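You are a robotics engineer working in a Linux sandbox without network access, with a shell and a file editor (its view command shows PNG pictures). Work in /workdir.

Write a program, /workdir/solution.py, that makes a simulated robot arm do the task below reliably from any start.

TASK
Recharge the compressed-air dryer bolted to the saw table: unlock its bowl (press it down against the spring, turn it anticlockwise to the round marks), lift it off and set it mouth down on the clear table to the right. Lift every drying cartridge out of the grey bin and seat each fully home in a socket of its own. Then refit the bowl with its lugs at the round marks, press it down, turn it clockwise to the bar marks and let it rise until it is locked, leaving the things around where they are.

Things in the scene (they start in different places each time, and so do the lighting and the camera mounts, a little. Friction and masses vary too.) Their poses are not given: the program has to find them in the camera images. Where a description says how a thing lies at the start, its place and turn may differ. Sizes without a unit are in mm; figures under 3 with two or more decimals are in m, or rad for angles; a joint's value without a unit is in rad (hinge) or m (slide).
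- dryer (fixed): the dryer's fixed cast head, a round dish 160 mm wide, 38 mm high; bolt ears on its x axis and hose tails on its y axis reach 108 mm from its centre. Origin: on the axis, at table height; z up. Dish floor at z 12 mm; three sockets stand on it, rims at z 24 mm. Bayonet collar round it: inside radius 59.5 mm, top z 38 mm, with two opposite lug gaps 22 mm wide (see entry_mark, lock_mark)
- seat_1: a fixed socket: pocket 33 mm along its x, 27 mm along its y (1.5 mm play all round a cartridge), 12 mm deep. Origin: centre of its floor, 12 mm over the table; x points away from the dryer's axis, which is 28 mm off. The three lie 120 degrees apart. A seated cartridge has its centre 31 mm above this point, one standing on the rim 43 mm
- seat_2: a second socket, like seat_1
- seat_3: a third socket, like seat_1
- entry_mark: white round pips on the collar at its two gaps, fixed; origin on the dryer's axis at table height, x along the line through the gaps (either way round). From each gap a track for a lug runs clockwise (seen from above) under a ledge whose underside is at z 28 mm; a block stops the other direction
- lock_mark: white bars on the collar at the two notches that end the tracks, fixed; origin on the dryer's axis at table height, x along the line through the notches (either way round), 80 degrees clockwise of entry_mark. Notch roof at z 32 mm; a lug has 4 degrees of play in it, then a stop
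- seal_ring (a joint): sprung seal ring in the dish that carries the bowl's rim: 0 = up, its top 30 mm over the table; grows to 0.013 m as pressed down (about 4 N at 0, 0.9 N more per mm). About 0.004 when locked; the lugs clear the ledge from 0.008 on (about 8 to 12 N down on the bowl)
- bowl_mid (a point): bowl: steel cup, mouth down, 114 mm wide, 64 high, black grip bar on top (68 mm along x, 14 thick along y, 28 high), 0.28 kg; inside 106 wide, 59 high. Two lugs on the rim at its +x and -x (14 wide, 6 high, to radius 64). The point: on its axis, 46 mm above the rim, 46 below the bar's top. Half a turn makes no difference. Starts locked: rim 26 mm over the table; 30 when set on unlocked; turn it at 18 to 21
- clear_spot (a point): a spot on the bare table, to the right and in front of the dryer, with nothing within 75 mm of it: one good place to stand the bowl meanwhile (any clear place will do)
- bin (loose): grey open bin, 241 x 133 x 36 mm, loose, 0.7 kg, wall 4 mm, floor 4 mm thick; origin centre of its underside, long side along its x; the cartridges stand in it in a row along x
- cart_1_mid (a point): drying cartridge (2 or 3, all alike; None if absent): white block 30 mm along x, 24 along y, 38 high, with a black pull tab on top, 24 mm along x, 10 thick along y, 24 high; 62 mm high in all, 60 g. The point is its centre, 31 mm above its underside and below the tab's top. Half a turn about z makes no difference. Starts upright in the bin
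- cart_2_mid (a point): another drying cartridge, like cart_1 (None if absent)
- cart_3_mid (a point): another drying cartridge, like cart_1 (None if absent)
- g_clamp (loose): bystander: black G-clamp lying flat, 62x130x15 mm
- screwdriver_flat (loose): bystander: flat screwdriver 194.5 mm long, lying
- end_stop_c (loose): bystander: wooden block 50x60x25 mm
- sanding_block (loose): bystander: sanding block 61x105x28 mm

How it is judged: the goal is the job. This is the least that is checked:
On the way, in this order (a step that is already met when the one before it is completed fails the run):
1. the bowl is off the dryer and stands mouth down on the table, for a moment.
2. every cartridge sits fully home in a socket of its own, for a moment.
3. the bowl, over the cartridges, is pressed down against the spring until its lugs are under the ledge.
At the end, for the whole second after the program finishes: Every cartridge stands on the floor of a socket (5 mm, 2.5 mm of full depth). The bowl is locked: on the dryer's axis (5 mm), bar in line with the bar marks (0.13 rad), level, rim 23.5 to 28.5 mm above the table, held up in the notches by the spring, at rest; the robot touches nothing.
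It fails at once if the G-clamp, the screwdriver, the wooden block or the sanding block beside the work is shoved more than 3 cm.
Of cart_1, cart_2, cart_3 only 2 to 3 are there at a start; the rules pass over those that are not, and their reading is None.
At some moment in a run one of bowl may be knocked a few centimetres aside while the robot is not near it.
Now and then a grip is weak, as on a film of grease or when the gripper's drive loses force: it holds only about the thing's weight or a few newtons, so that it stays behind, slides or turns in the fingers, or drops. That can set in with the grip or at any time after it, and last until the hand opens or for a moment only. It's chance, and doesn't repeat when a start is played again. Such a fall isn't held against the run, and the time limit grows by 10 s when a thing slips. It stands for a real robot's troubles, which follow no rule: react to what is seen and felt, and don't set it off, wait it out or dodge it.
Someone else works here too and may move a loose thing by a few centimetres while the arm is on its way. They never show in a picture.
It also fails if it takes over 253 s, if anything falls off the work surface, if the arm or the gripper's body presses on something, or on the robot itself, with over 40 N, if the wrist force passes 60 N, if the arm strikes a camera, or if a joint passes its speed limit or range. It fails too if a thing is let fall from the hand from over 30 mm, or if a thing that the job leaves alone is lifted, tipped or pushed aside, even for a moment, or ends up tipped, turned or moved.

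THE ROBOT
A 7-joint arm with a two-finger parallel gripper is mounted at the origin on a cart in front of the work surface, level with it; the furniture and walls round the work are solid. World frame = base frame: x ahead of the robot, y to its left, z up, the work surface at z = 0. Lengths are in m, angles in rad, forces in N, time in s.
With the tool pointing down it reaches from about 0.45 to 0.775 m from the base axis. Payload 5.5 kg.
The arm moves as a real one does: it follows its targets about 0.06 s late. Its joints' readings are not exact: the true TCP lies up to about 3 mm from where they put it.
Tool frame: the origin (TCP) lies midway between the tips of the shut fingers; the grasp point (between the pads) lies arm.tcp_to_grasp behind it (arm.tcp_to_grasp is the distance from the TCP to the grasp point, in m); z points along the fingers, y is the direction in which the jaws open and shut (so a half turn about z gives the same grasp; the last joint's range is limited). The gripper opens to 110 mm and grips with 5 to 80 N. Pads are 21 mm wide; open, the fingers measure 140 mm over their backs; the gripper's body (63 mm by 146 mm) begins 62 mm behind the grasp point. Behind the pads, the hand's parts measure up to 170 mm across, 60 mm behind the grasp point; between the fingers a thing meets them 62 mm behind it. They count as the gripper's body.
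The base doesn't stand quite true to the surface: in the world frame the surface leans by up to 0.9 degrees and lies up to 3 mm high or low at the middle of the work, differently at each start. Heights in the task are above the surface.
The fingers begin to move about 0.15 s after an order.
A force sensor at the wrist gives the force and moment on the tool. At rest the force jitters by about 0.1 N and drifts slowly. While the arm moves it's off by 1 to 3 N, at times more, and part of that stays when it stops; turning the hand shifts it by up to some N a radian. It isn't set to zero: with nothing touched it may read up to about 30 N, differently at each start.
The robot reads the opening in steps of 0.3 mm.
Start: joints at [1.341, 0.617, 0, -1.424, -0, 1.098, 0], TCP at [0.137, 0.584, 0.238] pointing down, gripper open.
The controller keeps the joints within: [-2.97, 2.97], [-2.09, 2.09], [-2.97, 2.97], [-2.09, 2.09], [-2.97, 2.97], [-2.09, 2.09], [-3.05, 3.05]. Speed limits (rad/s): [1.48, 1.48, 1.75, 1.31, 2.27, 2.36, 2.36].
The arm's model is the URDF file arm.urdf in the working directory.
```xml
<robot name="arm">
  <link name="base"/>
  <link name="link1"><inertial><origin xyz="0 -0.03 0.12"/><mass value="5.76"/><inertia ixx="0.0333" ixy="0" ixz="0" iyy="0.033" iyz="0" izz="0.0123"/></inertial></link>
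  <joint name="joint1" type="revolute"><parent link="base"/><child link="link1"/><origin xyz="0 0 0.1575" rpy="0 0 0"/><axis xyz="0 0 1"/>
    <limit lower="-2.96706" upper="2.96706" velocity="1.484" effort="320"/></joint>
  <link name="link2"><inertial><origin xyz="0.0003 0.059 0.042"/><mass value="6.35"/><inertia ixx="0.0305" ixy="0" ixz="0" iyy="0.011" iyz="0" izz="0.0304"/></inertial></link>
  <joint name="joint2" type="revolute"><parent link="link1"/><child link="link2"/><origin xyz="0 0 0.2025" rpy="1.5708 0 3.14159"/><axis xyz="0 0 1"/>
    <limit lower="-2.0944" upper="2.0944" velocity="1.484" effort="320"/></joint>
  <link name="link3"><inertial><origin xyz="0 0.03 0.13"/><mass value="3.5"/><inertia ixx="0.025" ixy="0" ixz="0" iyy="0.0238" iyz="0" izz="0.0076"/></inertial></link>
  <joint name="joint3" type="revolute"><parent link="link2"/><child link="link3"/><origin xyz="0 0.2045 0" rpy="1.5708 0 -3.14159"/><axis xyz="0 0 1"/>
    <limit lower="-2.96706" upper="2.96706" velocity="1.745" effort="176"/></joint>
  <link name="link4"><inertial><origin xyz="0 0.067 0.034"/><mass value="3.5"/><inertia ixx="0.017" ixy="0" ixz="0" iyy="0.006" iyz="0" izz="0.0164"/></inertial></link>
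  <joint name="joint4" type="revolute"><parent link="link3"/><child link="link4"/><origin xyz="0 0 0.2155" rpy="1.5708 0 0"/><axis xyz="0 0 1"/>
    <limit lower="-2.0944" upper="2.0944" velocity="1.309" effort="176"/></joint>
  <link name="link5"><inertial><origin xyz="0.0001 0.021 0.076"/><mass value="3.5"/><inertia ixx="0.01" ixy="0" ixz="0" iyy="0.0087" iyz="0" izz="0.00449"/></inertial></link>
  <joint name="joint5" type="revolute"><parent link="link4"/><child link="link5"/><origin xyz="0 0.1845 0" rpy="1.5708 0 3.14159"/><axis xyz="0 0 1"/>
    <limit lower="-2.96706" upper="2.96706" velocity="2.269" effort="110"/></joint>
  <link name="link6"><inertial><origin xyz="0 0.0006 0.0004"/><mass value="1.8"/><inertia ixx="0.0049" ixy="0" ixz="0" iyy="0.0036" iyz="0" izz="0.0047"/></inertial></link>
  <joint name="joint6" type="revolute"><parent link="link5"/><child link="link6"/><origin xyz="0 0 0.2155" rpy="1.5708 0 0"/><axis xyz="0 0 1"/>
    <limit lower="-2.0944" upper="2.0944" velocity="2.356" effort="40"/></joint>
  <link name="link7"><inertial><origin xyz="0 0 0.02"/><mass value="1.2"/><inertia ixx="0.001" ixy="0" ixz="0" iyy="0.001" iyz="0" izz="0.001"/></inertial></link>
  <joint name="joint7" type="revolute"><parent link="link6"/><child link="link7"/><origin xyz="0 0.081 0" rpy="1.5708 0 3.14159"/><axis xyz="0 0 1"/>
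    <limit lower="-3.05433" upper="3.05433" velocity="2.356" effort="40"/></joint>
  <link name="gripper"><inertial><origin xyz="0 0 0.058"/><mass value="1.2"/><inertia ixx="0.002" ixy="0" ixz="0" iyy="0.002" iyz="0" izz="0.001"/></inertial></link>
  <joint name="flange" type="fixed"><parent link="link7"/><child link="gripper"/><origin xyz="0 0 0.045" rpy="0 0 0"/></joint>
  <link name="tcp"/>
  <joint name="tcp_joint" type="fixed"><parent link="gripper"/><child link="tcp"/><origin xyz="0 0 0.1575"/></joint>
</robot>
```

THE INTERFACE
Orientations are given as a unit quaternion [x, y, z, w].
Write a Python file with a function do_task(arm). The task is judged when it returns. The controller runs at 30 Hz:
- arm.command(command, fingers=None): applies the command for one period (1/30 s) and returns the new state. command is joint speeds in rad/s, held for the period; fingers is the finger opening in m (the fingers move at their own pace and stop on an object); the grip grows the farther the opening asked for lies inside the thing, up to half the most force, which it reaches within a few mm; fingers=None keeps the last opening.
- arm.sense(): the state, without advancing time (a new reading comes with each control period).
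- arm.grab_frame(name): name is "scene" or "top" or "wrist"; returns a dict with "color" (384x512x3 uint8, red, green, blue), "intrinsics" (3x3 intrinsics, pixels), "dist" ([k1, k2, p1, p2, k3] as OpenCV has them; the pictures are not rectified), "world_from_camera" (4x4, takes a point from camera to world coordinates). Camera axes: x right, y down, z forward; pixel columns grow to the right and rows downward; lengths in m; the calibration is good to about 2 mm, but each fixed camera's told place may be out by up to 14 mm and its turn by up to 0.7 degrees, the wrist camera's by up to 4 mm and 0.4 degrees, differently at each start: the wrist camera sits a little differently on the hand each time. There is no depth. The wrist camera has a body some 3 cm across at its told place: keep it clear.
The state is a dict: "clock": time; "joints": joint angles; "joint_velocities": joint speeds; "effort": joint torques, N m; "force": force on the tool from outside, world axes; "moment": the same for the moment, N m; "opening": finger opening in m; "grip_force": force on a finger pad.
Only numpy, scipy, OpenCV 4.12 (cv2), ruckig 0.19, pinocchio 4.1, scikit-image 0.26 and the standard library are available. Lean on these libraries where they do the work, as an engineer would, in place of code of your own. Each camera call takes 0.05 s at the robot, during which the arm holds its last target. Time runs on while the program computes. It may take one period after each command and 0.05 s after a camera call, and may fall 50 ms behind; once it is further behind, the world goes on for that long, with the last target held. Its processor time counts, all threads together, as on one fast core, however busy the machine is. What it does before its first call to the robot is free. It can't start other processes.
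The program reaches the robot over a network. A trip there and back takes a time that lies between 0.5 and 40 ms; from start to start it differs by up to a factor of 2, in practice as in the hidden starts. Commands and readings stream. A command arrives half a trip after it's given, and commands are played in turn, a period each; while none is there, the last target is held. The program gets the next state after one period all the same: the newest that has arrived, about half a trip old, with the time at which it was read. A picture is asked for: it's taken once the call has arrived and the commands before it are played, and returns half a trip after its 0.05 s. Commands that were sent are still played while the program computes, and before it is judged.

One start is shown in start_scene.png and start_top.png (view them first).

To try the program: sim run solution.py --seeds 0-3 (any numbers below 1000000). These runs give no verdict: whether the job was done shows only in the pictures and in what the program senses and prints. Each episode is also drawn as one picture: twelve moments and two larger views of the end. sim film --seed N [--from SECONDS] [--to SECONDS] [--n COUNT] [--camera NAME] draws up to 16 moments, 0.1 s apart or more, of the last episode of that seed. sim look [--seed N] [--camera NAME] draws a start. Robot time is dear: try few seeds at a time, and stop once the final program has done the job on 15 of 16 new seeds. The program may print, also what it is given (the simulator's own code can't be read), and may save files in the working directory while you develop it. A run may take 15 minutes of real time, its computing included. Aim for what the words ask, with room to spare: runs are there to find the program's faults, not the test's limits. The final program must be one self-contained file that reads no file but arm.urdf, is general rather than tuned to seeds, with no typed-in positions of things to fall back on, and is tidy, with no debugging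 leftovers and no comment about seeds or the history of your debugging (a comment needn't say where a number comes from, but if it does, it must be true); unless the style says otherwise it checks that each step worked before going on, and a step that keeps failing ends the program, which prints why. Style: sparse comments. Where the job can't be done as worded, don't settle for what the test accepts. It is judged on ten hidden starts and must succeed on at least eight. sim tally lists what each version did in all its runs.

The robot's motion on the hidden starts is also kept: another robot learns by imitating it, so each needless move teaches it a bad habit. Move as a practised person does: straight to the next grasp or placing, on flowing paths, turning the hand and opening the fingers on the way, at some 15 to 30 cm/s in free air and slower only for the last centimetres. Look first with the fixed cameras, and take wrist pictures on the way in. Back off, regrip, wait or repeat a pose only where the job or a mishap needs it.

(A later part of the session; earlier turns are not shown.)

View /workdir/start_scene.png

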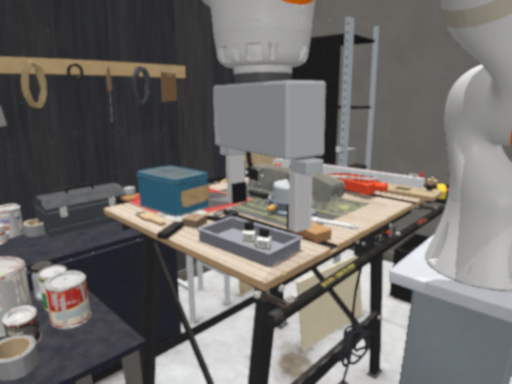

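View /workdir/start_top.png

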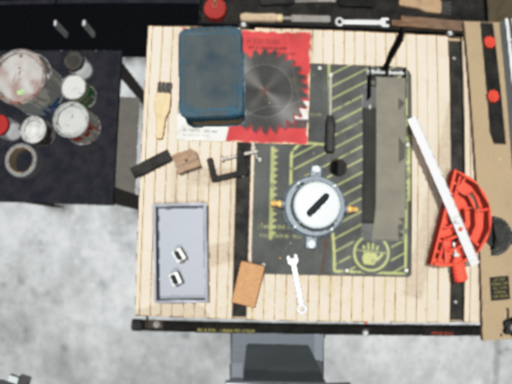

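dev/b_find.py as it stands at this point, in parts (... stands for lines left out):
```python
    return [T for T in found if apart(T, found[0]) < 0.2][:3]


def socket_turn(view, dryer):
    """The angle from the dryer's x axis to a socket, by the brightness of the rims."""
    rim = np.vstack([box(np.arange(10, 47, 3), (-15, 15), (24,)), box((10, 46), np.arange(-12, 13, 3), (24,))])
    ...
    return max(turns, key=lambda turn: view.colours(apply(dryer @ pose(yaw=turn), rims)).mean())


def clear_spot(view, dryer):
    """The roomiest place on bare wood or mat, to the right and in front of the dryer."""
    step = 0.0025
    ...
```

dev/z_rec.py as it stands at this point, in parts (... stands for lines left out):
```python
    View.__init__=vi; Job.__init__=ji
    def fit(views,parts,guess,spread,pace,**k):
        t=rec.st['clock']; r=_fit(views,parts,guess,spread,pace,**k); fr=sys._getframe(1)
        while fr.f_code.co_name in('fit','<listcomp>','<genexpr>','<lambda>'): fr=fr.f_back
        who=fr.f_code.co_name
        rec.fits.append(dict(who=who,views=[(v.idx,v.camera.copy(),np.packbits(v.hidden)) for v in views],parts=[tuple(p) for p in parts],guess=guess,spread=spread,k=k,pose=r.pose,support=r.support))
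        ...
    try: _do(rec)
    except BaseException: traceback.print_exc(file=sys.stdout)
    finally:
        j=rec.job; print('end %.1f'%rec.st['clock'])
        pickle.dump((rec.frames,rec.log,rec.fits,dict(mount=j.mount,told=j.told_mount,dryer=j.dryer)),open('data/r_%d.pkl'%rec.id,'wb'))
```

```bash
cd /workdir; python3 - <<'E'
s=open('dev/a_vision.py').read()
s=s.replace('''def half_wrap(''','''def lean_of(T):
    return np.arccos(np.clip(T[2, 2], -1, 1))


def half_wrap(''')
s=s.replace('''SOCKETS = [''','''BIN = [Part(box((-120.5, 120.5), (-66.5, 66.5), (36,)), EITHER),
       Part(box((-116.5, 116.5), (-62.5, 62.5), (36,)), EITHER)]
SOCKETS = [''')
s=s.replace('''# The grip (bar or tab) is length by width and rises from shoulder to top.
Thing = namedtuple("Thing", "name shape length width shoulder top")
BOWL = Thing("bowl", [BAR, DOME, CUP], 0.068, 0.014, 0.064, 0.092)
CARTRIDGE = Thing("cartridge", [TAB, BLOCK] + BAND, 0.024, 0.010, 0.038, 0.062)
''','''# The grip (bar or tab) is length by width and rises from shoulder to top. The fingertips
# take it a gap above the shoulder. Leans are those in which the thing may come to rest.
Thing = namedtuple("Thing", "name shape length width shoulder top gap leans")
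BOWL = Thing("bowl", [BAR, DOME, CUP], 0.068, 0.014, 0.064, 0.092, 0.0018, (0.25, 0.5))
CARTRIDGE = Thing("cartridge", [TAB, BLOCK] + BAND, 0.024, 0.010, 0.038, 0.062, 0.005, (0.5, 1.05, 1.57, 1.95))
''')
open('dev/a_vision.py','w').write(s)

s=open('dev/b_find.py').read()
a=s.index('def socket_turn'); b=s.index('def clear_spot')
s=s[:a]+'''def find_sockets(view, dryer):
    """The sockets in the dryer's frame. One points along its x axis; the light rims tell which way."""
    rim = np.vstack([box(np.arange(-18, 19, 3), (-15, 15), (12,)), box((-18, 18), np.arange(-12, 13, 3), (12,))])
    layouts = SOCKETS, [pose(yaw=np.pi) @ socket for socket in SOCKETS]
    return max(layouts, key=lambda layout: sum(view.colours(apply(dryer @ T, rim)).mean() for T in layout))


def bin_from_above(view, near):
    """The bin, as a grey rectangle on the wood."""
    step, size = 0.003, 101
    plan = view.plan(near @ pose(z=0.03), 0.24, 0.24, step)
    r, _, b = cv2.split(plan.colour.astype(np.float32) + 1)
    grey = ((r < 1.1 * b) & (b > 50)).astype(np.float32)
    matches = []
    for yaw in np.radians(np.arange(0, 180, 4)):
        template = np.zeros((size, size), np.float32)
        for grow, value in ((0.024, -3), (0, 1)):
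            corners = cv2.boxPoints(((size // 2,) * 2, np.add((0.241, 0.133), grow) / step, np.degrees(yaw)))
            cv2.fillConvexPoly(template, np.rint(corners).astype(np.int32), value)
        _, score, _, corner = cv2.minMaxLoc(cv2.matchTemplate(grey, template, cv2.TM_CCORR))
        matches.append((score, yaw, corner))
    _, yaw, corner = max(matches)
    return pose(*plan.to_world(np.add(corner, size // 2))) @ pose(0, 0, -0.034, yaw_of(near) + yaw, *numbers(near)[4:])


def stray_guesses(view, thing, near, radius, pace):
    """Likely poses of a thing that has fallen anyhow, by matching drawings of it to the picture."""
    size, step = 53, thing.top / 42 * (1.7 if thing is BOWL else 1)
    middle = pose(z=thing.top / 2)
    plane = near @ pose(z=thing.shoulder * 0.8)
    plan = view.plan(plane, radius + size * step / 2, radius + size * step / 2, step)
    image = np.log(plan.colour.min(axis=2).astype(np.float32) + 15)
    image[~plan.seen] = np.median(image[plan.seen]) if plan.seen.any() else 0
    eye = apply(inv(plane), view.camera[:3, 3])
    attitudes = [pose(yaw=yaw) for yaw in np.arange(12) * np.pi / 12]
    for lean in thing.leans:
        headings = np.linspace(0, 2 * np.pi, 8 if lean < 0.6 else 24, endpoint=False)
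        spins = np.linspace(0, np.pi, 12 if lean < 0.6 else 4, endpoint=False)
        attitudes += [pose(yaw=heading) @ pose(yaw=spin, tilt_y=lean) for heading in headings for spin in spins]
    attitudes = [T @ inv(middle) for T in attitudes]

    scores = []
    for T in attitudes:
        pace()
        drawing = np.zeros((size, size), np.float32)
        for part, shade in ((thing.shape[1], 1), (thing.shape[0], -1.5)):
            points = apply(T, part.points)
            flat = eye[:2] + (points - eye)[:, :2] * eye[2] / (eye[2] - points[:, 2:])
            cv2.fillConvexPoly(drawing, cv2.convexHull(np.rint(flat / step + size // 2).astype(np.int32)), shade)
        scores.append(cv2.matchTemplate(image, drawing, cv2.TM_CCOEFF_NORMED))
    scores = np.array(scores)

    guesses, best = [], scores.max(axis=0)
    for _ in range(8):
        row, column = np.unravel_index(best.argmax(), best.shape)
        top, left = max(row - 6, 0), max(column - 6, 0)
        window = scores[:, top:row + 7, left:column + 7]
        for k in np.argsort(-window.max(axis=(1, 2)))[:16]:
            down, across = np.unravel_index(window[k].argmax(), window[k].shape)
            centre = plan.to_world(np.add((left + across, top + down), size // 2))
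            guesses.append(pose(*centre - plane[:3, 3]) @ plane @ attitudes[k])
        best[top:row + 7, left:column + 7] = -1
    return guesses


'''+s[b:]
open('dev/b_find.py','w').write(s)

s=open('dev/c_robot.py').read()
s=s.replace('''class Stroke:''','''class Loosened(Mishap):
    """The grip has just weakened, so the thing may have slid."""


class Stroke:''')
s=s.replace('''        self.held_width = None
        self.forces''','''        self.held_width = None
        self.loosened = self.wary = False
        self.forces''')
a=s.index('    def inverse('); b=s.index('    @property\n    def hand')
s=s[:a]+'''    def inverse(self, T, joints):
        for _ in range(3):
            now = self.forward(joints)
            error = np.r_[T[:3, 3] - now[:3, 3], pin.log3(T[:3, :3] @ now[:3, :3].T)]
            J = pin.computeFrameJacobian(self.model, self.data, joints, self.tcp, pin.LOCAL_WORLD_ALIGNED)
            J[:, 2] = 0  # the elbow stays up
            joints = joints + np.linalg.lstsq(J, error, rcond=1e-3)[0]
        return joints

    def can_reach(self, *poses):
        """Whether straight moves through these poses keep clear of joint limits and a straight wrist."""
        joints, path = self.joints, [numbers(T) for T in (self.goal, *poses)]
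        for start, end in itertools.pairwise(path):
            for point in np.linspace(start, end, 9)[1:]:
                joints = self.inverse(pose(*point), joints)
                if np.any(abs(joints) > self.model.upperPositionLimit - 0.03) or min(-joints[3], joints[5]) < 0.25:
                    return False
        return True

'''+s[b:]
s=s.replace('''        change = self.inverse(pose(*self.target(step))) - self.joints
''','''        joints = self.inverse(pose(*self.target(step)), self.joints)
        if np.any(abs(joints) > self.model.upperPositionLimit - 0.01):
            raise Failure("the next pose is out of the arm's reach")
        change = joints - self.joints
''')
a=s.index('        if self.held_width and'); b=s.index('    def brake(')
s=s[:a]+'''        if self.held_width is None:
            return
        if abs(self.state["opening"] - self.held_width) > 0.0015:
            self.brake()
            if self.state["opening"] < self.held_width - 0.004:
                self.held_width = None
                raise Slipped("it slipped out of the fingers")
            raise Mishap("it turned in the fingers")
        if self.state["grip_force"] < 32 and not self.loosened:
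            self.loosened = True
            if self.wary:
                self.brake()
                raise Loosened("the grip weakened")

'''+s[b:]
s=s.replace('''class Slipped(Mishap):
    """The thing in the fingers is gone."""


''','').replace('raise Slipped(','raise Mishap(')
a=s.index('    def grip('); b=s.index('    def release(')
s=s[:a]+'''    def grip(self, width):
        self.work_fingers(max(width - 0.008, 0), lambda state: state["opening"] < width + 0.0005)
        self.tick()
        self.tick()
        if abs(self.state["opening"] - width) > 0.0012:
            raise Mishap("the fingers did not close on it properly")
        self.held_width, self.loosened = width, False

'''+s[b:]
s=s.replace('''    def release(self, opening):
        least = min(opening - 0.001, self.state["opening"] + 0.004)
        self.work_fingers(opening, lambda state: state["opening"] > least)
''','''    def release(self, opening):
        self.work_fingers(opening, lambda state: state["opening"] > opening - 0.004)
''')
open('dev/c_robot.py','w').write(s)
E
cat > dev/d_job.py <<'E'


# ---------------------------------------------------------------- picking up what has fallen

Hold = namedtuple("Hold", "hand width")  # the hand's pose in the cartridge's frame


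def cartridge_holds():
    """Ways to take a cartridge: across its tab, across its block, or end to end."""
    holds = []
    for z, jaws, width in ((0.052, pose(), 0.010), (0.052, pose(yaw=np.pi / 2), 0.024),
                           (0.023, pose(), 0.024), (0.023, pose(yaw=np.pi / 2), 0.030),
                           (0.031, pose(tilt_x=np.pi / 2), 0.062)):
        for lean, turn, depth in itertools.product(np.radians(np.arange(0, 360, 15)), (0, np.pi), (0.008, 0.002)):
            hand = pose(z=z) @ jaws @ pose(tilt_y=lean) @ pose(z=-depth, yaw=turn)
            if z > 0.05 or lean_of(hand) > 0.6:
                holds.append(Hold(hand, width))
    return holds


def hand_points(opening):
    y = opening / MM / 2 + np.array([0, 7.5, 15])
    return np.vstack([box((-11, -4, 4, 11), np.r_[y, -y], np.arange(0, 72, 7)),
                      box(np.linspace(-32, 32, 5), np.linspace(-85, 85, 18), (72,)),
                      box((55, 75, 95), (-25, -9, 9, 25), (117, 150))])


def headroom(points, dryer, crate, cartridges):
    """How far the lowest of the points is above the table and the things on it."""
    x, y, z = apply(inv(dryer), points).T
    radius, x, y = np.hypot(x, y), abs(x), abs(y)
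    ground = np.select([radius < 0.048, radius < 0.058, radius < 0.082, (x < 0.014) & (y < 0.11),
                        (x < 0.11) & (y < 0.016)], [0.024, 0.03, 0.039, 0.032, 0.02], 0)
    rooms = [z - ground]
    x, y, z = apply(inv(crate), points).T
    outside = np.maximum(abs(x) - 0.1185, abs(y) - 0.0645)
    rooms.append(z - np.select([abs(outside) < 0.005, outside < 0], [0.036, 0.004], -1))
    for T in cartridges:
        x, y, z = apply(inv(T), points).T
        rooms.append(z - np.select([(abs(x) < 0.015) & (abs(y) < 0.008), (abs(x) < 0.018) & (abs(y) < 0.015)],
                                   [0.062, 0.038], -1))
    return np.min(rooms)


# ---------------------------------------------------------------- the job

NOW = np.inf  # as a lead: start the move and return at once
OPEN = 0.026  # added to a grip's width
BOTTOMED, PRESSED, LOCKED, CARRIED = 0.017, 0.019, 0.026, 0.1  # heights of the bowl's rim
TRIES = 7


class Job:
    def __init__(self, arm):
        self.robot = Robot(arm)
        self.told_mount = self.mount = None  # the wrist camera on the hand
        self.top_shift = np.eye(4)  # the top camera's error
        self.dryer = self.bowl = self.spot = None
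        self.held = None  # the held thing in the hand's frame
        self.stray = None  # where to look for a thing after a mishap
        self.waiting, self.seated, self.free_sockets = [], [], []
        self.bin_place = self.bin_top = self.bin_view = None

    # ---- seeing

    def top_view(self):
        frame = self.robot.picture("top")
        return View(frame, self.top_shift @ frame["world_from_camera"])

    def wrist_view(self):
        frame = self.robot.picture("wrist")
        hand = frame["world_from_camera"] @ inv(self.told_mount)
        return View(frame, hand @ self.mount, placed(hand, hand_shape(self.robot.state["opening"])))

    def fit(self, views, parts, guess, spread, **options):
        return fit(views, parts, guess, np.array(spread), self.robot.pace, **options)

    def ranked(self, view, parts, guesses):
        def score(T):
            self.robot.pace()
            return -likeness(view, parts, T)
        return sorted(guesses, key=score)

    def level(self, x, y, height, yaw):
        """The pose that stands square on the table's plane, this high above it."""
        normal, centre = self.dryer[:3, 2], self.dryer[:3, 3]
        z = centre[2] - normal[:2] @ (np.array([x, y]) - centre[:2]) / normal[2]
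        return pose(x, y, z + height, yaw, *numbers(self.dryer)[4:])

    def height(self, T):
        return (inv(self.dryer) @ T)[2, 3]

    def calibrate(self, frame, opening):
        """Find how the wrist camera really sits, from the finger pads in its picture."""
        view, shape = View(frame, self.told_mount), pads(opening)
        shifts = np.arange(-4, 5, 2) * MM
        guess = self.ranked(view, shape, [pose(x, y) for x in shifts for y in shifts])[0]
        found = self.fit([view], shape, guess, [0.003] * 3 + [0.004] * 3,
                         reaches=(8, 5, 3, 2), frame=pose(*self.told_mount[:3, 3]))
        if found.support < 0.6:
            raise Failure("the wrist camera does not show the finger pads")
        self.mount = inv(found.pose) @ self.told_mount

    def locate(self, view, thing, near, height_spread=0.0012):
        """The upright thing nearest to where it is expected, or None."""
        for guess in sorted(find_grips(view, thing, near, 0.07), key=lambda T: apart(T, near))[:3]:
            guess = self.ranked(view, thing.shape, [guess @ pose(yaw=turn) for turn in (0, -0.25, 0.25)])[0]
            found = self.fit([view], thing.shape, guess, [0.006, 0.006, height_spread, 0.15, 0.002, 0.002],
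                             reaches=(7, 4, 2))
            if found.support > 0.6:
                return facing(found.pose, yaw_of(near))
        return None

    def measure_dryer(self, view, spread):
        guess = self.ranked(view, MARKS, [self.dryer @ pose(yaw=turn) for turn in np.arange(-2, 3) * spread[3]])[0]
        found = self.fit([view], MARKS, guess, spread)
        if found.support < 0.5:
            return False
        self.dryer = found.pose
        return True

    def measure_hold(self, view, thing):
        """Update where the thing sits in the fingers, in which it may have slid or swung."""
        hand = view.camera @ inv(self.mount)
        pivot = hand @ pose(z=0.01)
        slid, self.robot.loosened = self.robot.loosened, False
        spread = [0.0015, 0.0002, 0.001, 0.003, 0.003, 0.008]
        fits = [] if slid else [self.fit([view], thing.shape, hand @ self.held, spread, frame=pivot)]
        if slid or fits[0].support < 0.65:
            slides = np.arange(0.002, thing.top - thing.shoulder - 0.002, 0.0025) + thing.shoulder
            guesses = [pivot @ pose(tilt_y=swing) @ pose(self.held[0, 3], 0, -0.01 - slide)
                       for slide in slides for swing in np.arange(-6, 7) * 0.07]
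            spread = [0.003, 0.0002, 0.003, 0.003, 0.003, 0.06]
            fits += [self.fit([view], thing.shape, guess, spread, frame=pivot)
                     for guess in self.ranked(view, thing.shape, guesses)[:3]]
        found = max(fits, key=lambda found: found.support)
        if found.support < 0.5:
            raise Mishap("it sits askew in the fingers")
        self.held = inv(hand) @ found.pose

    def find_stray(self, thing):
        """Look for a thing near where it was lost: first from high up, then from close by."""
        robot, middle = self.robot, pose(z=thing.top / 2)
        others = [] if thing is BOWL else self.waiting + self.seated
        spread = [0.01, 0.01, 0.015, 0.25, 0.25, 0.25]

        def look(hand):
            robot.move(hand, lead=0.05)
            view = self.wrist_view()
            for T in others:
                view.block(placed(T, thing.shape))
            return view

        def refine(views, guesses):
            fits = [self.fit(views, thing.shape, T, spread, reaches=(9, 6, 4, 2), frame=pose(*(T @ middle)[:3, 3]))
                    for T in guesses]
            return sorted((found for found in fits if -0.005 < self.height(found.pose @ middle) < 0.15
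                           and all(apart(found.pose @ middle, T) > 0.018 for T in others)),
                          key=lambda found: -found.support)

        robot.fingers = 0.08
        for shift in ((0, 0), (0, 0.09), (0, -0.09), (0.09, 0), (-0.07, 0)):
            near = self.level(*self.stray[:2, 3] + shift, 0, yaw_of(robot.goal))
            vantage = near @ pose(-0.045, 0, thing.top + 0.105)
            if not robot.can_reach(vantage):
                continue
            far = look(vantage)
            guesses = self.ranked(far, thing.shape, stray_guesses(far, thing, near, 0.075, robot.pace))
            fits = refine([far], guesses[:8])
            if not fits or fits[0].support < 0.5:
                continue
            centre = fits[0].pose @ middle
            above = self.level(*centre[:2, 3], max(self.height(centre) + thing.top / 2 + 0.04, 0.1), yaw_of(near))
            views = [far, look(above @ pose(-0.012))]
            fits = refine(views, [found.pose for found in fits[:4]])
            if fits and fits[0].support > 0.55:
                return fits[0].pose
        raise Failure(f"the {thing.name} is nowhere to be seen")

    def find_bin(self):
        guess = bin_from_above(self.bin_top, self.bin_place)
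        shifts = np.arange(-0.045, 0.046, 0.003)
        for moves in ([pose(y=d, yaw=a) for d in shifts for a in np.arange(-4, 5) * 0.025], [pose(d) for d in shifts]):
            guess = self.ranked(self.bin_view, BIN, [guess] + [guess @ move for move in moves])[0]
        return self.fit([self.bin_view], BIN, guess, [0.003, 0.003, 0.001, 0.03, 0.001, 0.001]).pose

    # ---- moving

    def swoop(self, over, under):
        """Fly to one pose, round the corner towards one below it, and take a picture on the way."""
        self.robot.move(over, lead=0.35)
        self.robot.move(under, speed=0.08, lead=NOW)
        for _ in range(7):
            self.robot.tick()
        return self.wrist_view()

    def rise(self, height, lead):
        """Take the fingertips straight up to this height."""
        goal = self.robot.goal
        if self.height(goal) < height:
            self.robot.move(pose(*self.dryer[:3, 2] * (height - self.height(goal))) @ goal, lead=lead)

    def approach(self, thing, guess, **options):
        """Come down over a thing that stands about at guess; return its pose and the picture."""
        self.stray = guess
        self.robot.fingers = thing.width + OPEN
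        view = self.swoop(guess @ pose(z=thing.top + 0.055), guess @ pose(z=thing.top + 0.016))
        found = self.locate(view, thing, guess, **options)
        if found is None:
            raise Mishap("it is not where it was")
        return found, view

    def grasp(self, thing, T):
        """Take the thing at T by its grip."""
        robot = self.robot
        self.stray, self.held = T, pose(z=-thing.shoulder - thing.gap)
        robot.fingers = thing.width + OPEN
        if apart(robot.goal, T) > 0.007 or abs(yaw_of(robot.goal) - yaw_of(T)) > 0.2:
            robot.move(T @ pose(z=thing.top + 0.014), lead=0.22)
        robot.move(T @ inv(self.held), speed=0.1, lead=0.1, jolt=8)
        robot.grip(thing.width)

    def carry(self, thing, place, travel, near, on_view=None):
        """Lift the held thing, fly it over place() and bring it down until it is near above that."""
        robot = self.robot

        def hand_at(height):
            return place() @ pose(z=height) @ inv(self.held)

        self.rise(self.height(hand_at(travel)), lead=0.4)
        robot.move(hand_at(travel), lead=0.35)
        view = self.swoop(robot.goal, robot.goal if robot.loosened else hand_at(max(near + 0.035, travel - 0.04)))
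        for _ in range(3):
            self.measure_hold(view, thing)
            if on_view:
                on_view(view)
            try:
                robot.loosened = robot.state["grip_force"] < 32
                robot.wary = True
                if apart(robot.goal, hand_at(0)) > 0.004:
                    robot.move(hand_at((inv(place()) @ robot.goal @ self.held)[2, 3]), lead=0.1)
                return robot.move(hand_at(near), speed=0.1, lead=0.12, jolt=8)
            except Loosened:
                view = self.wrist_view()
            finally:
                robot.wary = False
        raise Mishap("it keeps sliding in the fingers")

    def set_down(self, place):
        """Lower the held thing the last millimetres on to place, and let go."""
        robot = self.robot
        if not robot.touch(place @ pose(z=-0.025) @ inv(self.held), 0.008) and not robot.loosened:
            raise Mishap("it did not meet the table")
        robot.release(robot.held_width + 0.014)

    # ---- the bowl

    def in_collar(self, bowl):
        return apart(bowl, self.dryer) < 0.005 and self.height(bowl) < 0.034 and lean_of(bowl) < 0.06

    def on_dryer(self, rim, turn):
        return self.dryer @ pose(z=rim, yaw=turn)

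    def move_bowl(self, rim, turn, **options):
        self.robot.move(self.on_dryer(rim, turn) @ inv(self.held), **options)

    def take_bowl(self):
        self.bowl = facing(self.bowl, yaw_of(self.dryer))
        if lean_of(self.bowl) > 0.75:
            raise Failure("the bowl has fallen on its side")
        self.grasp(BOWL, self.bowl)

    def press_and_turn(self, turn):
        robot = self.robot
        start = yaw_of(inv(self.dryer) @ robot.goal)
        self.move_bowl(PRESSED, start, speed=0.025, lead=0.1, jolt=12)
        if robot.loosened:
            robot.touch(robot.goal @ pose(z=-0.025), 0.008, jolt=7)
            self.held[2, 3] = BOTTOMED - self.height(robot.goal)
            self.move_bowl(PRESSED, start, speed=0.02, jolt=np.inf)
        self.move_bowl(PRESSED, turn, lead=0.05, jolt=12)

    def park_bowl(self):
        place = self.level(*self.spot, 0, yaw_of(self.robot.goal))
        self.carry(BOWL, lambda: place, CARRIED, 0.005)
        self.set_down(place)
        self.bowl = place

    def remove_bowl(self):
        if self.stray is not None:
            self.bowl = self.find_stray(BOWL)
        if np.linalg.norm(self.bowl[:2, 3] - self.spot) > 0.03 or lean_of(self.bowl) > 0.04:
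            self.take_bowl()
            if self.in_collar(self.bowl) and self.height(self.bowl) < 0.028:
                self.press_and_turn(ENTRY)
                self.move_bowl(0.025, ENTRY, speed=0.012, lead=0.15, jolt=6)
            self.park_bowl()
            if self.robot.loosened:
                raise Mishap("it may have slid as it was set down")

    def refit_bowl(self):
        robot = self.robot
        if self.stray is not None:
            self.bowl = self.find_stray(BOWL)
        else:
            self.bowl, _ = self.approach(BOWL, facing(self.bowl, yaw_of(self.dryer) + ENTRY), height_spread=0.002)
        self.take_bowl()
        if not self.in_collar(self.bowl):
            self.carry(BOWL, lambda: self.on_dryer(0, ENTRY), CARRIED, 0.042)
            self.move_bowl(0.035, ENTRY, speed=0.012, lead=0.2, jolt=5)
        self.press_and_turn(LOCK)
        self.move_bowl(LOCKED - 0.001, LOCK, speed=0.012, lead=0.05, jolt=6)
        robot.release(BOWL.width + 0.014)
        self.rise(LOCKED + BOWL.top + 0.04, lead=0)
        bowl = self.locate(self.wrist_view(), BOWL, self.on_dryer(LOCKED, LOCK), height_spread=0.004)
        error = None if bowl is None else numbers(inv(self.on_dryer(LOCKED, LOCK)) @ bowl)
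        if error is None or np.any(abs(error[:4]) > (0.004, 0.004, 0.0022, 0.09)):
            raise Mishap("it has not locked")

    # ---- the cartridges

    def take_stock(self):
        """While the hand draws back from a placing, see from above what is left to do."""
        top = self.top_view()
        self.rise(self.height(self.robot.goal) + 0.046, lead=NOW)
        if not self.seated:
            self.free_sockets = find_sockets(top, self.dryer)
        found = cartridges_from_above(top, self.bin_place, 0.17)
        if len(self.waiting) <= len(found) <= len(self.free_sockets):
            self.waiting = found
        if self.waiting:
            self.bin_top = top
        elif (bowl := bowl_from_above(top, self.bowl, 0.09)) is not None:
            self.bowl = bowl
        self.robot.finish(0.28)

    def socket_of(self, cartridge):
        for socket in self.free_sockets:
            error = numbers(inv(self.dryer @ socket) @ cartridge)
            if np.all(abs(error[:3]) < 0.003) and abs(half_wrap(error[3])) < 0.15 and lean_of(cartridge) < 0.1:
                return socket
        return None

    def count_seated(self, socket):
        self.free_sockets = [other for other in self.free_sockets if other is not socket]
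        self.seated.append(self.dryer @ socket)

    def clearest(self, options, crate, width_of):
        """The first option whose hand pose is within reach and clear of everything, else the roomiest."""
        rooms = []
        for hand, option in options:
            points = hand_points(width_of(option) + 0.012)
            room = min(headroom(apply(hand @ pose(z=back), points), self.dryer, crate, self.waiting + self.seated)
                       for back in (0, 0.015, 0.03))
            if room > -0.004 and self.robot.can_reach(pose(z=0.06) @ hand, hand, hand @ pose(z=0.05)):
                if room > 0.0015:
                    return option
                rooms.append((room, option))
        if not rooms:
            raise Failure("the fingers cannot get at a fallen cartridge")
        return max(rooms, key=lambda pair: pair[0])[1]

    def put_in_bin(self, crate):
        """Stand the held cartridge in the bin; if it is held too far from upright, lay it there."""
        robot = self.robot
        upright = lean_of(self.held) < 0.9
        if upright:
            rest = np.eye(4)
        else:
            sides = [pose(z=half) @ pose(yaw=spin, tilt_y=np.pi / 2) @ pose(z=-0.031) for spin, half in
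                     zip(np.arange(4) * np.pi / 2, (0.015, 0.012) * 2)]
            rest = min(sides, key=lambda T: lean_of(T @ inv(self.held)))
        places = [crate @ pose(x, 0, 0.004, yaw) @ rest for x in (0, -0.035, 0.035, -0.07, 0.07)
                  for yaw in np.radians(np.arange(0, 360, 30))]
        places = [T for T in places if all(apart(T @ pose(z=0.031), other) > 0.06 for other in self.waiting)]

        def effort(T):
            hand = T @ inv(self.held)
            outward = (hand if upright else T)[:2, 2] @ T[:2, 3] / np.linalg.norm(T[:2, 3])
            return abs(yaw_of(hand)) + 3 * abs(outward) + 10 * apart(T, crate)

        self.rise(0.14, lead=0.1)
        place = self.clearest([(T @ inv(self.held), T) for T in sorted(places, key=effort)], crate,
                              lambda _: robot.held_width)
        hand = place @ inv(self.held)
        robot.move(pose(z=0.09) @ hand, lead=0.3)
        robot.move(pose(z=0.025 if robot.loosened else 0.008) @ hand, speed=0.1, lead=0.12, jolt=8)
        robot.touch(pose(z=-0.012) @ hand, 0.01)
        robot.release(robot.held_width + 0.012)
        robot.move(robot.goal @ pose(z=0.05), speed=0.15, lead=0.2)
        self.stray = place @ pose(z=0.031)

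    def pick_up_stray(self):
        """Get a cartridge that has gone astray into the hand by its tab, or at least nearer to that."""
        robot = self.robot
        cartridge = self.find_stray(CARTRIDGE)
        self.stray = cartridge @ pose(z=0.031)
        if (socket := self.socket_of(cartridge)) is not None:
            return self.count_seated(socket)
        crate = self.find_bin()
        by_tab = [Hold(pose(z=CARTRIDGE.shoulder + CARTRIDGE.gap, yaw=turn), CARTRIDGE.width) for turn in (0, np.pi)]

        def effort(hold):
            hand, slant = cartridge @ hold.hand, lean_of(hold.hand)
            return (0 if any(hold is h for h in by_tab) else 10 if slant < 0.9 else 20) + 2 * lean_of(hand) + abs(yaw_of(hand))

        holds = [hold for hold in by_tab + cartridge_holds() if lean_of(cartridge @ hold.hand) < 0.85]
        hold = self.clearest([(cartridge @ h.hand, h) for h in sorted(holds, key=effort)], crate, lambda h: h.width)
        hand, self.held = cartridge @ hold.hand, inv(hold.hand)
        robot.fingers = hold.width + 0.012
        robot.move(hand @ pose(z=0.055), lead=0.2)
        robot.move(hand @ pose(z=0.025), speed=0.1, lead=0.15)
        robot.touch(hand, 0.015, jolt=5)
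        robot.grip(hold.width)
        robot.move(pose(z=0.012) @ robot.goal, speed=0.03, lead=0.15, jolt=10)
        if not any(hold is h for h in by_tab):
            self.put_in_bin(crate)

    def seat_cartridge(self):
        robot, count = self.robot, len(self.seated)
        if self.stray is None:
            guess = self.waiting.pop(int(np.argmin([apart(T, self.dryer) for T in self.waiting])))
            cartridge, self.bin_view = self.approach(CARTRIDGE, facing(guess, 0))
            self.grasp(CARTRIDGE, cartridge)
        for _ in range(4):
            if robot.held_width is None and len(self.seated) == count:
                self.rise(0.1, lead=0.2)
                self.pick_up_stray()
        if len(self.seated) > count:
            return
        if robot.held_width is None:
            raise Mishap("it will not stand up")

        yaw = yaw_of(robot.goal) / 2
        socket = min(self.free_sockets, key=lambda T: abs(half_wrap(yaw_of(self.dryer @ T) - yaw)))

        def seat():
            return facing(self.dryer @ socket, yaw)

        def check_dryer(view):
            for T in self.seated + [view.camera @ inv(self.mount) @ self.held]:
                view.block(placed(T, CARTRIDGE.shape))
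            self.measure_dryer(view, [0.0005, 0.0005, 0.0001, 0.003, 0.003, 0.003])

        self.carry(CARTRIDGE, seat, 0.078, 0.016, check_dryer)
        if not robot.touch(seat() @ pose(z=0.0035) @ inv(self.held), 0.013, lead=0.15):
            robot.touch(seat() @ pose(z=-0.004) @ inv(self.held), 0.007)
        if self.height(robot.goal @ self.held) > 0.021 and not robot.loosened:
            raise Mishap("it does not enter the socket")
        robot.release(CARTRIDGE.width + 0.014)
        view = self.wrist_view()
        found = self.fit([view], CARTRIDGE.shape, seat(), [0.001, 0.001, 0.001, 0.04, 0.005, 0.005])
        if found.support < 0.6 or self.socket_of(found.pose) is None:
            raise Mishap("it is not fully home")
        self.count_seated(socket)

    # ---- the whole

    def survey(self):
        """Look from above, fly to the bowl and measure the dryer on the way down."""
        robot = self.robot
        top, frame = self.top_view(), robot.picture("wrist")
        self.told_mount, opening = inv(robot.hand) @ frame["world_from_camera"], robot.state["opening"]
        bowl = bowl_from_above(top, pose(0.6, 0, LOCKED), 0.3)
        if bowl is None:
            raise Failure("the bowl is not to be seen")
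        bowl = facing(bowl, LOCK)
        robot.fingers = BOWL.width + OPEN
        robot.move(bowl @ pose(z=BOWL.top + 0.055), lead=NOW)
        self.calibrate(frame, opening)
        cartridges = cartridges_from_above(top, pose(0.55, 0, 0.004), 0.45)
        if not cartridges:
            raise Failure("no cartridge is to be seen")
        robot.pace()
        spot = clear_spot(top, bowl @ pose(z=-LOCKED))

        self.bowl, view = self.approach(BOWL, bowl, height_spread=0.004)
        self.stray = None
        self.dryer = self.bowl @ pose(z=-LOCKED, yaw=-LOCK)
        view.block(placed(self.bowl, [CUP]))
        if not self.measure_dryer(view, [0.002, 0.002, 0.001, 0.035, 0.007, 0.007]):
            raise Failure("the marks on the dryer are not to be seen")
        self.bowl = self.level(*self.bowl[:2, 3], LOCKED, yaw_of(self.bowl))
        shift = (self.bowl - bowl)[:2, 3]
        self.top_shift, self.spot, self.bin_top = pose(*shift), spot + shift, top
        top.camera = self.top_shift @ top.camera
        self.waiting = [self.level(*T[:2, 3] + shift, 0.004, yaw_of(T)) for T in cartridges]
        self.bin_place = self.level(*np.mean(self.waiting, axis=0)[:2, 3], 0.004, 0)

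    def free_hand(self, thing):
        """After a mishap: put down what is still held, open the fingers and back away."""
        robot = self.robot
        if robot.held_width is not None:
            if thing is CARTRIDGE:
                self.put_in_bin(self.find_bin())
            elif not self.in_collar(robot.goal @ self.held):
                self.park_bowl()
        if apart(robot.goal, self.stray) > 0.06 or thing is BOWL:
            self.stray = robot.goal
        robot.release(max(robot.state["opening"], thing.width) + 0.012)
        self.rise(thing.top + 0.06, lead=0.2)

    def persist(self, step, thing):
        self.stray = None
        for attempt in range(TRIES):
            try:
                if attempt:
                    self.free_hand(thing)
                return step()
            except Mishap as mishap:
                print(f"{self.robot.state['clock']:.1f} s, {thing.name}: {mishap}")
        raise Failure(f"{TRIES} tries with the {thing.name} went wrong")

    def run(self):
        self.survey()
        self.persist(self.remove_bowl, BOWL)
        self.take_stock()
        while self.waiting:
            self.persist(self.seat_cartridge, CARTRIDGE)
            self.take_stock()
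        if len(self.seated) < 2:
            raise Failure("only one cartridge was to be found")
        self.persist(self.refit_bowl, BOWL)


def do_task(arm):
    job = Job(arm)
    try:
        job.run()
        print(f"Done: {len(job.seated)} cartridges seated and the bowl locked.")
    except (Failure, Mishap) as reason:
        print(f"Stopped: {reason}.")
E
python3 - <<'E'
s=open('/workdir/dev/z_rec.py').read()
s=s.replace("while fr.f_code.co_name in('fit',","while fr.f_code.co_name in('fit','refine',")
s=s.replace("        j=rec.job; print('end %.1f'%rec.st['clock'])\n","""        j=rec.job; w=[(l[2]['clock'],l[2]['grip_force']) for l in rec.log if l[3] and l[2]['grip_force']<32]
        ev=[]
        for t,g in w:
            if ev and t-ev[-1][1]<.3: ev[-1][1]=t; ev[-1][2].append(g)
            else: ev.append([t,t,[g]])
        print('end %.1f'%rec.st['clock'],'weak:',['%.1f-%.1f med %.0f'%(a,b,np.median(g)) for a,b,g in ev])
""")
s=s.replace("dryer=j.dryer)","dryer=j.dryer,shift=j.top_shift)")
open('/workdir/dev/z_rec.py','w').write(s)
E
dev/go.sh 0-3
```

```text
seed 0: ran (46.85 s, 0.05 s of it while the program computed)
  peaks (forces smoothed over 0.04 s; joint_speed as a share of its limit): {'wrist_N': 25.38, 'joint_speed': 0.55}
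  printed:
    id 1799218012651190917
      0.2 +0.03 #0 calibrate f[1] s=0.97 d [-0.5  0.5  0.7  3.5  4.9 -0.8] -> [-0.5 -1.5  0.7  3.5  4.9 -0.8]
      3.4 +0.03 #1 locate f[2] s=0.87 d [-1.1 -0.6  1.7  0.2 -4.8 -2.3] -> [ 595.2  -53.5   27.7 1959.8    4.    -3.5]
      3.5 +0.03 #2 measure_dryer f[2] s=0.98 d [-0.3  0.8 -0.1 -6.7  1.2 -0.3] -> [ 595.4  -52.5    1.7 -490.3    4.9   -4.4]
      8.8 +0.03 #3 measure_hold f[3] s=0.82 d [ 0.   0.1 -0.3 -0.1  1.8 -2.1] -> [ 407.7 -223.8   95.2  207.     7.    -6.1]
     13.5 +0.07 #4 locate f[5] s=0.93 d [-0.7  0.1  2.1 16.7 -1.8  0.7] -> [  531.2   305.2     9.2 -2861.7     6.9    -4.6]
     16.5 +0.03 #5 measure_hold f[6] s=0.90 d [-0.5  0.  -0.5 -0.1  0.8 -1.5] -> [617.8 -36.2  86.9 553.8   6.1  -5.7]
     16.6 +0.03 #6 measure_dryer f[6] s=0.93 d [-0.4 -0.2 -0.  -2.1  1.1  1.5] -> [ 594.9  -52.5    1.6 -489.4    6.6   -3.6]
     19.3 +0.03 #7 seat_cartridge f[7] s=0.84 d [-0.3  0.2 -0.1 -4.9  1.5  3.3] -> [618.3 -37.8  13.7 552.9   6.2   0. ]
     21.7 +0.03 #8 locate f[9] s=0.89 d [-0.3  0.3  2.5 24.4 -1.2  1.2] -> [  398.6   291.2     8.9 -2515.3     6.6    -4.7]
     25.0 +0.00 #9 measure_hold f[10] s=0.74 d [-0.7 -0.1 -0.9 -0.6  0.2  1.7] -> [ 568.   -37.7   91.2 -482.3    7.4   -2.3]
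     25.0 +0.03 #10 measure_hold f[10] s=0.60 d [-0.2 -0.1  4.9 -0.4  0.5 31.3] -> [ 565.3  -36.3   94.6 -481.8   53.7   85.8]
     25.0 +0.07 #11 measure_hold f[10] s=0.53 d [  0.5  -0.    1.    0.    0.1 -21.1] -> [ 550.4  -28.5   97.3 -480.2  191.   350. ]
     25.1 +0.03 #12 measure_dryer f[10] s=0.97 d [-0.2 -0.1 -0.   0.7 -0.4  1.8] -> [ 594.7  -52.6    1.6 -491.7    7.2   -1.8]
     28.7 +0.00 #13 seat_cartridge f[11] s=0.83 d [-0.1  0.1 -0.2 -2.3  1.2 -0.2] -> [ 569.9  -39.3   13.4 -494.     8.1   -2.5]
     30.5 +0.03 #14 locate f[13] s=0.76 d [-0.7  0.5 -0.2  2.8  0.6  0.1] -> [  405.4  -226.2    -0.2 -2933.1     4.4    -4.6]
     33.3 +0.03 #15 measure_hold f[14] s=0.88 d [-0.   0.1  0.2 -0.3  2.5 -0.3] -> [591.7 -55.6  97.2 206.9   9.8  -2.1]
    37.5 s, bowl: the hand met something
     40.3 +0.07 #16 find_stray f[15] s=0.93 d [ 8.8 -0.3 20.9  4.9  4.7 -2.3] -> [  595.5   -52.1    27.7 -1184.5     6.7    -7. ]
     40.4 +0.07 #17 find_stray f[15] s=0.91 d [ -12.9  -11.4   24.4    5.7 -182.2  179.1] -> [ 595.5  -52.1   27.6 1957.6    7.    -7.7]
     40.4 +0.07 #18 find_stray f[15] s=0.91 d [ -12.9  -11.4   24.4    5.7 -182.2  179.1] -> [ 595.5  -52.1   27.6 1957.6    7.    -7.7]
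     40.5 +0.07 #19 find_stray f[15] s=0.91 d [ -12.9  -11.4   24.4    5.7 -182.2  179.1] -> [ 595.5  -52.1   27.6 1957.6    7.    -7.7]
     40.6 +0.07 #20 find_stray f[15] s=0.91 d [  -1.3  -13.2   23.3    5.1 -255.4    2.2] -> [ 595.5  -52.1   27.6 1957.5    7.2   -7.6]
     40.6 +0.07 #21 find_stray f[15] s=0.44 d [ -0.8   1.8  13.1  -7.   17.6 -78.4] -> [ 603.9  -77.1   24.2 1939.9 -390.9 -141.7]
     40.7 +0.07 #22 find_stray f[15] s=0.93 d [  12.9  -11.9   24.5    5.7 -172.  -179.2] -> [  595.5   -52.1    27.7 -1184.3     6.7    -7.1]
     40.8 +0.03 #23 find_stray f[15] s=0.93 d [  12.9  -11.9   24.5    5.7 -172.  -179.2] -> [  595.5   -52.1    27.7 -1184.3     6.7    -7.1]
     41.5 +0.07 #24 find_stray f[15, 16] s=0.91 d [ 0.2  0.1 -0.  -0.2  1.3 -0.7] -> [  595.6   -52.3    27.6 -1184.7     6.6    -8.5]
     41.5 +0.03 #25 find_stray f[15, 16] s=0.91 d [ 0.2  0.  -0.1 -0.4  1.1 -0.8] -> [  595.6   -52.3    27.6 -1184.7     6.4    -8.4]
     41.6 +0.10 #26 find_stray f[15, 16] s=0.91 d [ 0.2  0.  -0.1 -0.4  1.1 -0.8] -> [  595.6   -52.3    27.6 -1184.7     6.4    -8.4]
     41.7 +0.07 #27 find_stray f[15, 16] s=0.91 d [-0.2  0.  -0.  -0.7 -0.4  0.7] -> [ 595.6  -52.2   27.6 1957.     6.6   -8.4]
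     45.5 +0.07 #28 locate f[17] s=0.79 d [-0.7 -0.5  0.1  8.4 -3.2  0.7] -> [ 595.4  -52.5   27.7 1955.9    7.7   -5. ]
    Done: 2 cartridges seated and the bowl locked.
    end 45.5 weak: ['22.7-28.4 med 8']
seed 1: ran (45.38 s, 0.06 s of it while the program computed)
  peaks (forces smoothed over 0.04 s; joint_speed as a share of its limit): {'wrist_N': 18.57, 'joint_speed': 0.73}
  printed:
    id 1799218012655329212
      0.2 +0.07 #0 calibrate f[1] s=0.99 d [0.  0.5 0.1 2.8 1.6 0.4] -> [0.  2.5 0.1 2.8 1.6 0.4]
      3.0 +0.03 #1 locate f[2] s=0.86 d [-1.6  0.   0.7  8.5  1.6 -1. ] -> [ 557.9   32.5   26.7 2765.6   -1.1    1.6]
      3.0 +0.03 #2 measure_dryer f[2] s=1.00 d [-0.7  0.3 -0.   2.7  1.6  2.9] -> [557.1  32.6   0.7 324.9  -0.5   4.8]
      8.8 +0.03 #3 measure_hold f[3] s=0.76 d [-0.2 -0.1  0.1  0.1 -0.1  0.2] -> [ 420.  -244.4   97.1 1022.3   -1.     4.7]
     13.2 +0.00 #4 locate f[5] s=0.91 d [ 0.6 -0.1  0.  48.3 -1.3  0.8] -> [ 564.2  247.3    4.6 2558.1    0.1    3.4]
     15.8 +0.03 #5 measure_hold f[6] s=0.86 d [-0.4 -0.2  0.1 -0.4 -1.3 -0.1] -> [ 578.    16.7   86.2 -721.7   -1.8    5.1]
     15.8 +0.03 #6 measure_dryer f[6] s=0.97 d [ 0.  -0.1  0.  -0.6 -0.4  0.3] -> [557.1  32.5   0.7 324.3  -1.    5. ]
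     18.6 +0.03 #7 seat_cartridge f[7] s=0.84 d [ 0.1  0.3  0.4 -2.1  0.5  3.1] -> [ 578.4   14.1   13.  -725.     1.4    7. ]
     20.4 +0.03 #8 locate f[9] s=0.89 d [ 0.8 -0.3 -0.3 60.6 -1.4  0.6] -> [ 497.5  275.2    4.6 2688.3    0.4    3.5]
     23.1 +0.03 #9 measure_hold f[10] s=0.88 d [-0.2 -0.2  0.7 -0.  -0.4  1.2] -> [530.7  25.8  86.6 314.7  -2.    5.6]
     23.2 +0.03 #10 measure_dryer f[10] s=1.00 d [-0.3 -0.2  0.  -4.5 -0.3  1. ] -> [557.   32.2   0.7 325.8  -1.6   5.8]
     25.9 +0.00 #11 seat_cartridge f[11] s=0.84 d [ 0.   0.1  0.4 -5.5  0.4  1.6] -> [530.5  23.4  13.3 320.3  -1.7   7.5]
     27.8 +0.03 #12 locate f[13] s=0.87 d [-0.1  0.2  0.7 53.5 -0.1  0.6] -> [ 430.3  287.8    5.9 2967.2   -0.6    4.2]
     30.8 +0.00 #13 measure_hold f[14] s=0.75 d [-0.5 -0.   0.2 -0.2 -0.8  2.5] -> [ 561.9   61.1   86.4 1357.9   -4.3    5.1]
     30.8 +0.03 #14 measure_dryer f[14] s=0.89 d [ 0.1  0.1  0.  -1.  -1.2  2.4] -> [557.   32.4   0.8 324.8  -3.4   7.7]
     33.5 +0.03 #15 seat_cartridge f[15] s=0.86 d [ 0.2 -0.   0.3 -3.4 -0.1  1.6] -> [ 562.6   60.    13.  1368.7   -5.     8. ]
     35.6 +0.03 #16 locate f[17] s=0.70 d [ 1.8 -0.6  1.3  2.2  2.1 -0.4] -> [ 418.  -247.6    2.8 1021.     1.     6.3]
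     38.6 +0.07 #17 measure_hold f[18] s=0.88 d [-0.2 -0.1  0.   0.4 -0.6  3.7] -> [ 556.1   29.3   96.3 1024.    -6.6    8.6]
     44.0 +0.03 #18 locate f[19] s=0.90 d [-1.2 -0.1  0.1 12.6 -0.9  0.5] -> [ 557.8   32.5   26.9 2775.1   -2.8    6.9]
    Done: 3 cartridges seated and the bowl locked.
    end 44.0 weak: []
seed 2: ran (45.88 s)
  peaks (forces smoothed over 0.04 s; joint_speed as a share of its limit): {'wrist_N': 16.35, 'joint_speed': 0.74}
  printed:
    id 1799218012649791413
      0.2 +0.03 #0 calibrate f[1] s=0.97 d [ 0.7 -0.8 -1.2 -3.  -1.5 -0.9] -> [-1.3 -0.8 -1.2 -3.  -1.5 -0.9]
      3.1 +0.07 #1 locate f[2] s=0.80 d [ 0.5 -0.6 -1.5  2.5 -4.6 -3.5] -> [ 559.9   42.4   24.5 1937.7    4.9   -3. ]
      3.1 +0.07 #2 measure_dryer f[2] s=1.00 d [-0.   0.7 -0.1 11.2 -1.4 -4.1] -> [ 560.3   43.2   -1.6 -494.5    1.7   -5.9]
      8.9 +0.03 #3 measure_hold f[3] s=0.78 d [-0.4 -0.1  0.2  0.2 -1.   3.8] -> [ 408.7 -229.1   92.7  203.    -0.4   -2.5]
     13.8 +0.00 #4 locate f[5] s=0.88 d [-0.4 -0.1  1.9 17.2 -2.2  2. ] -> [  589.7   259.8     4.8 -2768.1     4.4    -7. ]
     16.2 +0.03 #5 measure_hold f[6] s=0.76 d [-0.5  0.1 -0.1  0.2  0.  -9.2] -> [583.5  61.4  84.  548.2   6.3 -14.2]
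     16.2 +0.03 #6 measure_dryer f[6] s=0.92 d [-0.2 -0.  -0.   8.   3.2  2.7] -> [ 560.1   43.3   -1.6 -492.5    5.8   -5.1]
     19.0 +0.03 #7 seat_cartridge f[7] s=0.82 d [ 0.1  0.1 -0.1 -1.3  1.9 -6.9] -> [583.9  58.1  10.5 553.4  11.   -9.9]
     20.9 +0.03 #8 locate f[9] s=0.89 d [ 0.3 -0.4  1.6 27.7 -4.   0.8] -> [ 519.7  276.6    4.2 2580.3    4.5   -8.8]
     23.4 +0.00 #9 measure_hold f[10] s=0.88 d [-0.2 -0.1  0.4 -0.1 -0.3  0.6] -> [ 534.6   60.    84.3 -494.8    5.5   -4.9]
     23.5 +0.00 #10 measure_dryer f[10] s=1.00 d [-0.2 -0.3  0.  -2.3  0.1 -0.5] -> [ 559.9   43.1   -1.6 -491.8    5.6   -5.6]
     26.2 +0.03 #11 seat_cartridge f[11] s=0.81 d [ 0.1  0.1  0.5 -1.9  3.   1.3] -> [ 535.3   56.3   10.9 -493.8    8.9   -5.8]
     28.1 +0.03 #12 locate f[13] s=0.90 d [-0.4  0.2  1.2 62.3 -1.9  0.9] -> [ 460.2  299.3    3.5 2174.9    1.9   -7.9]
     30.9 +0.03 #13 measure_hold f[14] s=0.87 d [ 0.2 -0.   0.8  0.1 -0.8 -1.1] -> [  559.3    17.4    84.6 -1532.7     4.2    -5.4]
     31.0 +0.03 #14 measure_dryer f[14] s=0.94 d [ 0.2  0.2  0.  -1.7  0.5 -1.2] -> [ 560.1   43.2   -1.5 -493.5    5.4   -6.9]
     33.8 +0.03 #15 seat_cartridge f[15] s=0.80 d [ -0.3   0.3  -0.6 -28.7   5.6   3.4] -> [  561.2    15.5     9.7 -1569.4     9.    -12.4]
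     36.1 +0.00 #16 locate f[17] s=0.76 d [-0.3 -0.4 -3.2  8.2 -0.6  1.5] -> [  407.9  -233.     -6.1 -2935.4     2.5    -7.2]
     39.1 +0.03 #17 measure_hold f[18] s=0.89 d [ 0.1  0.   1.1  0.8  0.1 -3.6] -> [557.5  39.   95.  206.1   6.4 -10.9]
     44.5 +0.07 #18 locate f[19] s=0.80 d [-0.5 -0.2  0.2 10.6 -1.2 -0.4] -> [ 560.4   43.4   24.7 1956.4    6.3   -7.9]
    Done: 3 cartridges seated and the bowl locked.
    end 44.6 weak: []
seed 3: ran (47.83 s)
  peaks (forces smoothed over 0.04 s; joint_speed as a share of its limit): {'wrist_N': 18.96, 'joint_speed': 0.74}; upsets: ['bowl knocked at 35.1 s']
  printed:
    id 1799218012650874237
      0.2 +0.07 #0 calibrate f[1] s=1.00 d [-0.1 -0.4  1.1  1.2  2.6  0.3] -> [ 1.9 -0.4  1.1  1.2  2.6  0.3]
      3.3 +0.03 #1 locate f[2] s=0.85 d [-0.3 -0.8 -3.4  7.7 -9.   3.2] -> [ 580.6  -19.4   22.6 2379.5    4.2   -8.6]
      3.4 +0.03 #2 measure_dryer f[2] s=0.83 d [  0.7   0.9  -0.2 -17.2   3.1  -8. ] -> [581.5 -18.4  -3.6 -81.2   6.8 -16.8]
      9.1 +0.03 #3 measure_hold f[3] s=0.70 d [-0.   0.1 -0.3  0.1  2.1 -7. ] -> [ 398.9 -271.5   86.8  616.2   12.3  -21.3]
     13.7 +0.03 #4 locate f[5] s=0.96 d [-0.4  0.2  0.5 27.1 -0.6  0. ] -> [ 550.7  252.3    2.2 2446.7    7.2  -17.2]
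     16.5 +0.03 #5 measure_hold f[6] s=0.90 d [-0.7 -0.2 -0.8 -0.2  0.1  0.5] -> [551.6 -12.6  80.7 -93.1   6.6 -16.6]
     16.5 +0.03 #6 measure_dryer f[6] s=0.92 d [-0.6 -0.4  0.  -1.1  0.1 -0.5] -> [580.9 -18.7  -3.6 -76.3   6.8 -17.3]
     19.2 +0.03 #7 seat_cartridge f[7] s=0.86 d [-0.1  0.3  0.2 -3.1  0.7  3. ] -> [552.7 -16.3   8.1 -79.4   7.7 -14.4]
     21.1 +0.07 #8 locate f[9] s=0.94 d [-0.5  0.5  0.7 40.7 -0.5  0.4] -> [  482.    258.4     1.3 -3080.3     7.3   -17.1]
     24.1 +0.00 #9 measure_hold f[10] s=0.90 d [-0.8 -0.  -0.7  0.  -0.  -6.2] -> [592.9   7.2  81.6 953.8  11.6 -21.1]
     24.1 +0.03 #10 measure_hold f[10] s=0.90 d [-0.7 -0.1 -3.   0.  -0.1 -5.6] -> [592.9   7.3  81.7 953.8  11.1 -20.8]
     24.1 +0.00 #11 measure_hold f[10] s=0.90 d [-0.7 -0.  -5.4  0.1  0.2 -5.1] -> [592.9   7.3  81.8 953.9  10.8 -20.2]
     24.1 +0.03 #12 measure_dryer f[10] s=0.85 d [-0.1  0.3 -0.  -6.9 -2.1 -0.6] -> [580.9 -18.4  -3.6 -77.3   4.7 -17.8]
     27.1 +0.03 #13 seat_cartridge f[11] s=0.80 d [ 0.1  0.1  0.2 -6.6 -1.1  1.6] -> [596.5   4.7   9.  963.3   2.8 -17.7]
     29.1 +0.03 #14 locate f[13] s=0.94 d [-0.4  0.6  0.7 12.8 -1.   0.4] -> [ 422.2  278.3    0.4 2714.7    7.5  -17.6]
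     32.2 +0.00 #15 measure_hold f[14] s=0.89 d [-0.7 -0.1 -1.  -0.1 -0.8  1.1] -> [  589.9   -41.3    81.  -1119.4     5.1   -17.2]
     32.2 +0.03 #16 measure_dryer f[14] s=0.91 d [ 0.5 -0.3 -0.   4.5  1.1 -2.4] -> [581.3 -18.8  -3.6 -78.8   5.6 -20.3]
     35.0 +0.03 #17 seat_cartridge f[15] s=0.80 d [-0.1  0.2  0.2 -4.3  2.9  2.2] -> [  593.3   -44.      8.7 -1130.3     8.9   -22. ]
     37.2 +0.00 #18 locate f[17] s=0.64 d [-0.6 -0.2  1.4 36.   1.1 -0.6] -> [  356.3  -278.     -7.8 -2532.2     5.5   -16.9]
     40.7 +0.03 #19 measure_hold f[18] s=0.64 d [-0.6 -0.1 -0.5  0.2  0.4  0.7] -> [576.1 -22.9  91.2 620.    5.7 -19.9]
     41.0 +0.03 #20 measure_hold f[18] s=0.65 d [-0.6 -0.1 -0.3  0.1  0.4  0.9] -> [576.1 -22.9  91.2 620.    5.6 -19.8]
     41.1 +0.03 #21 measure_hold f[18] s=0.65 d [-0.6 -0.1  2.2  0.1  0.4  0.9] -> [576.1 -22.9  91.2 620.    5.6 -19.8]
     41.1 +0.03 #22 measure_hold f[18] s=0.64 d [  4.8  -0.1  -0.1   0.    0.2 -69.2] -> [576.1 -22.9  91.2 619.9   5.5 -19.9]
     46.4 +0.07 #23 locate f[19] s=0.83 d [-1.2 -0.3  0.3  9.9 -0.2  0.2] -> [ 581.6  -18.9   22.7 2365.8    5.6  -20.6]
    Done: 3 cartridges seated and the bowl locked.
    end 46.5 weak: ['22.6-22.7 med 6']
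seed 0 drawn, picture: /workdir/pics/film_39_0.png
seed 1 drawn, picture: /workdir/pics/film_39_1.png
seed 2 drawn, picture: /workdir/pics/film_39_2.png
seed 3 drawn, picture: /workdir/pics/film_39_3.png
4 run
```

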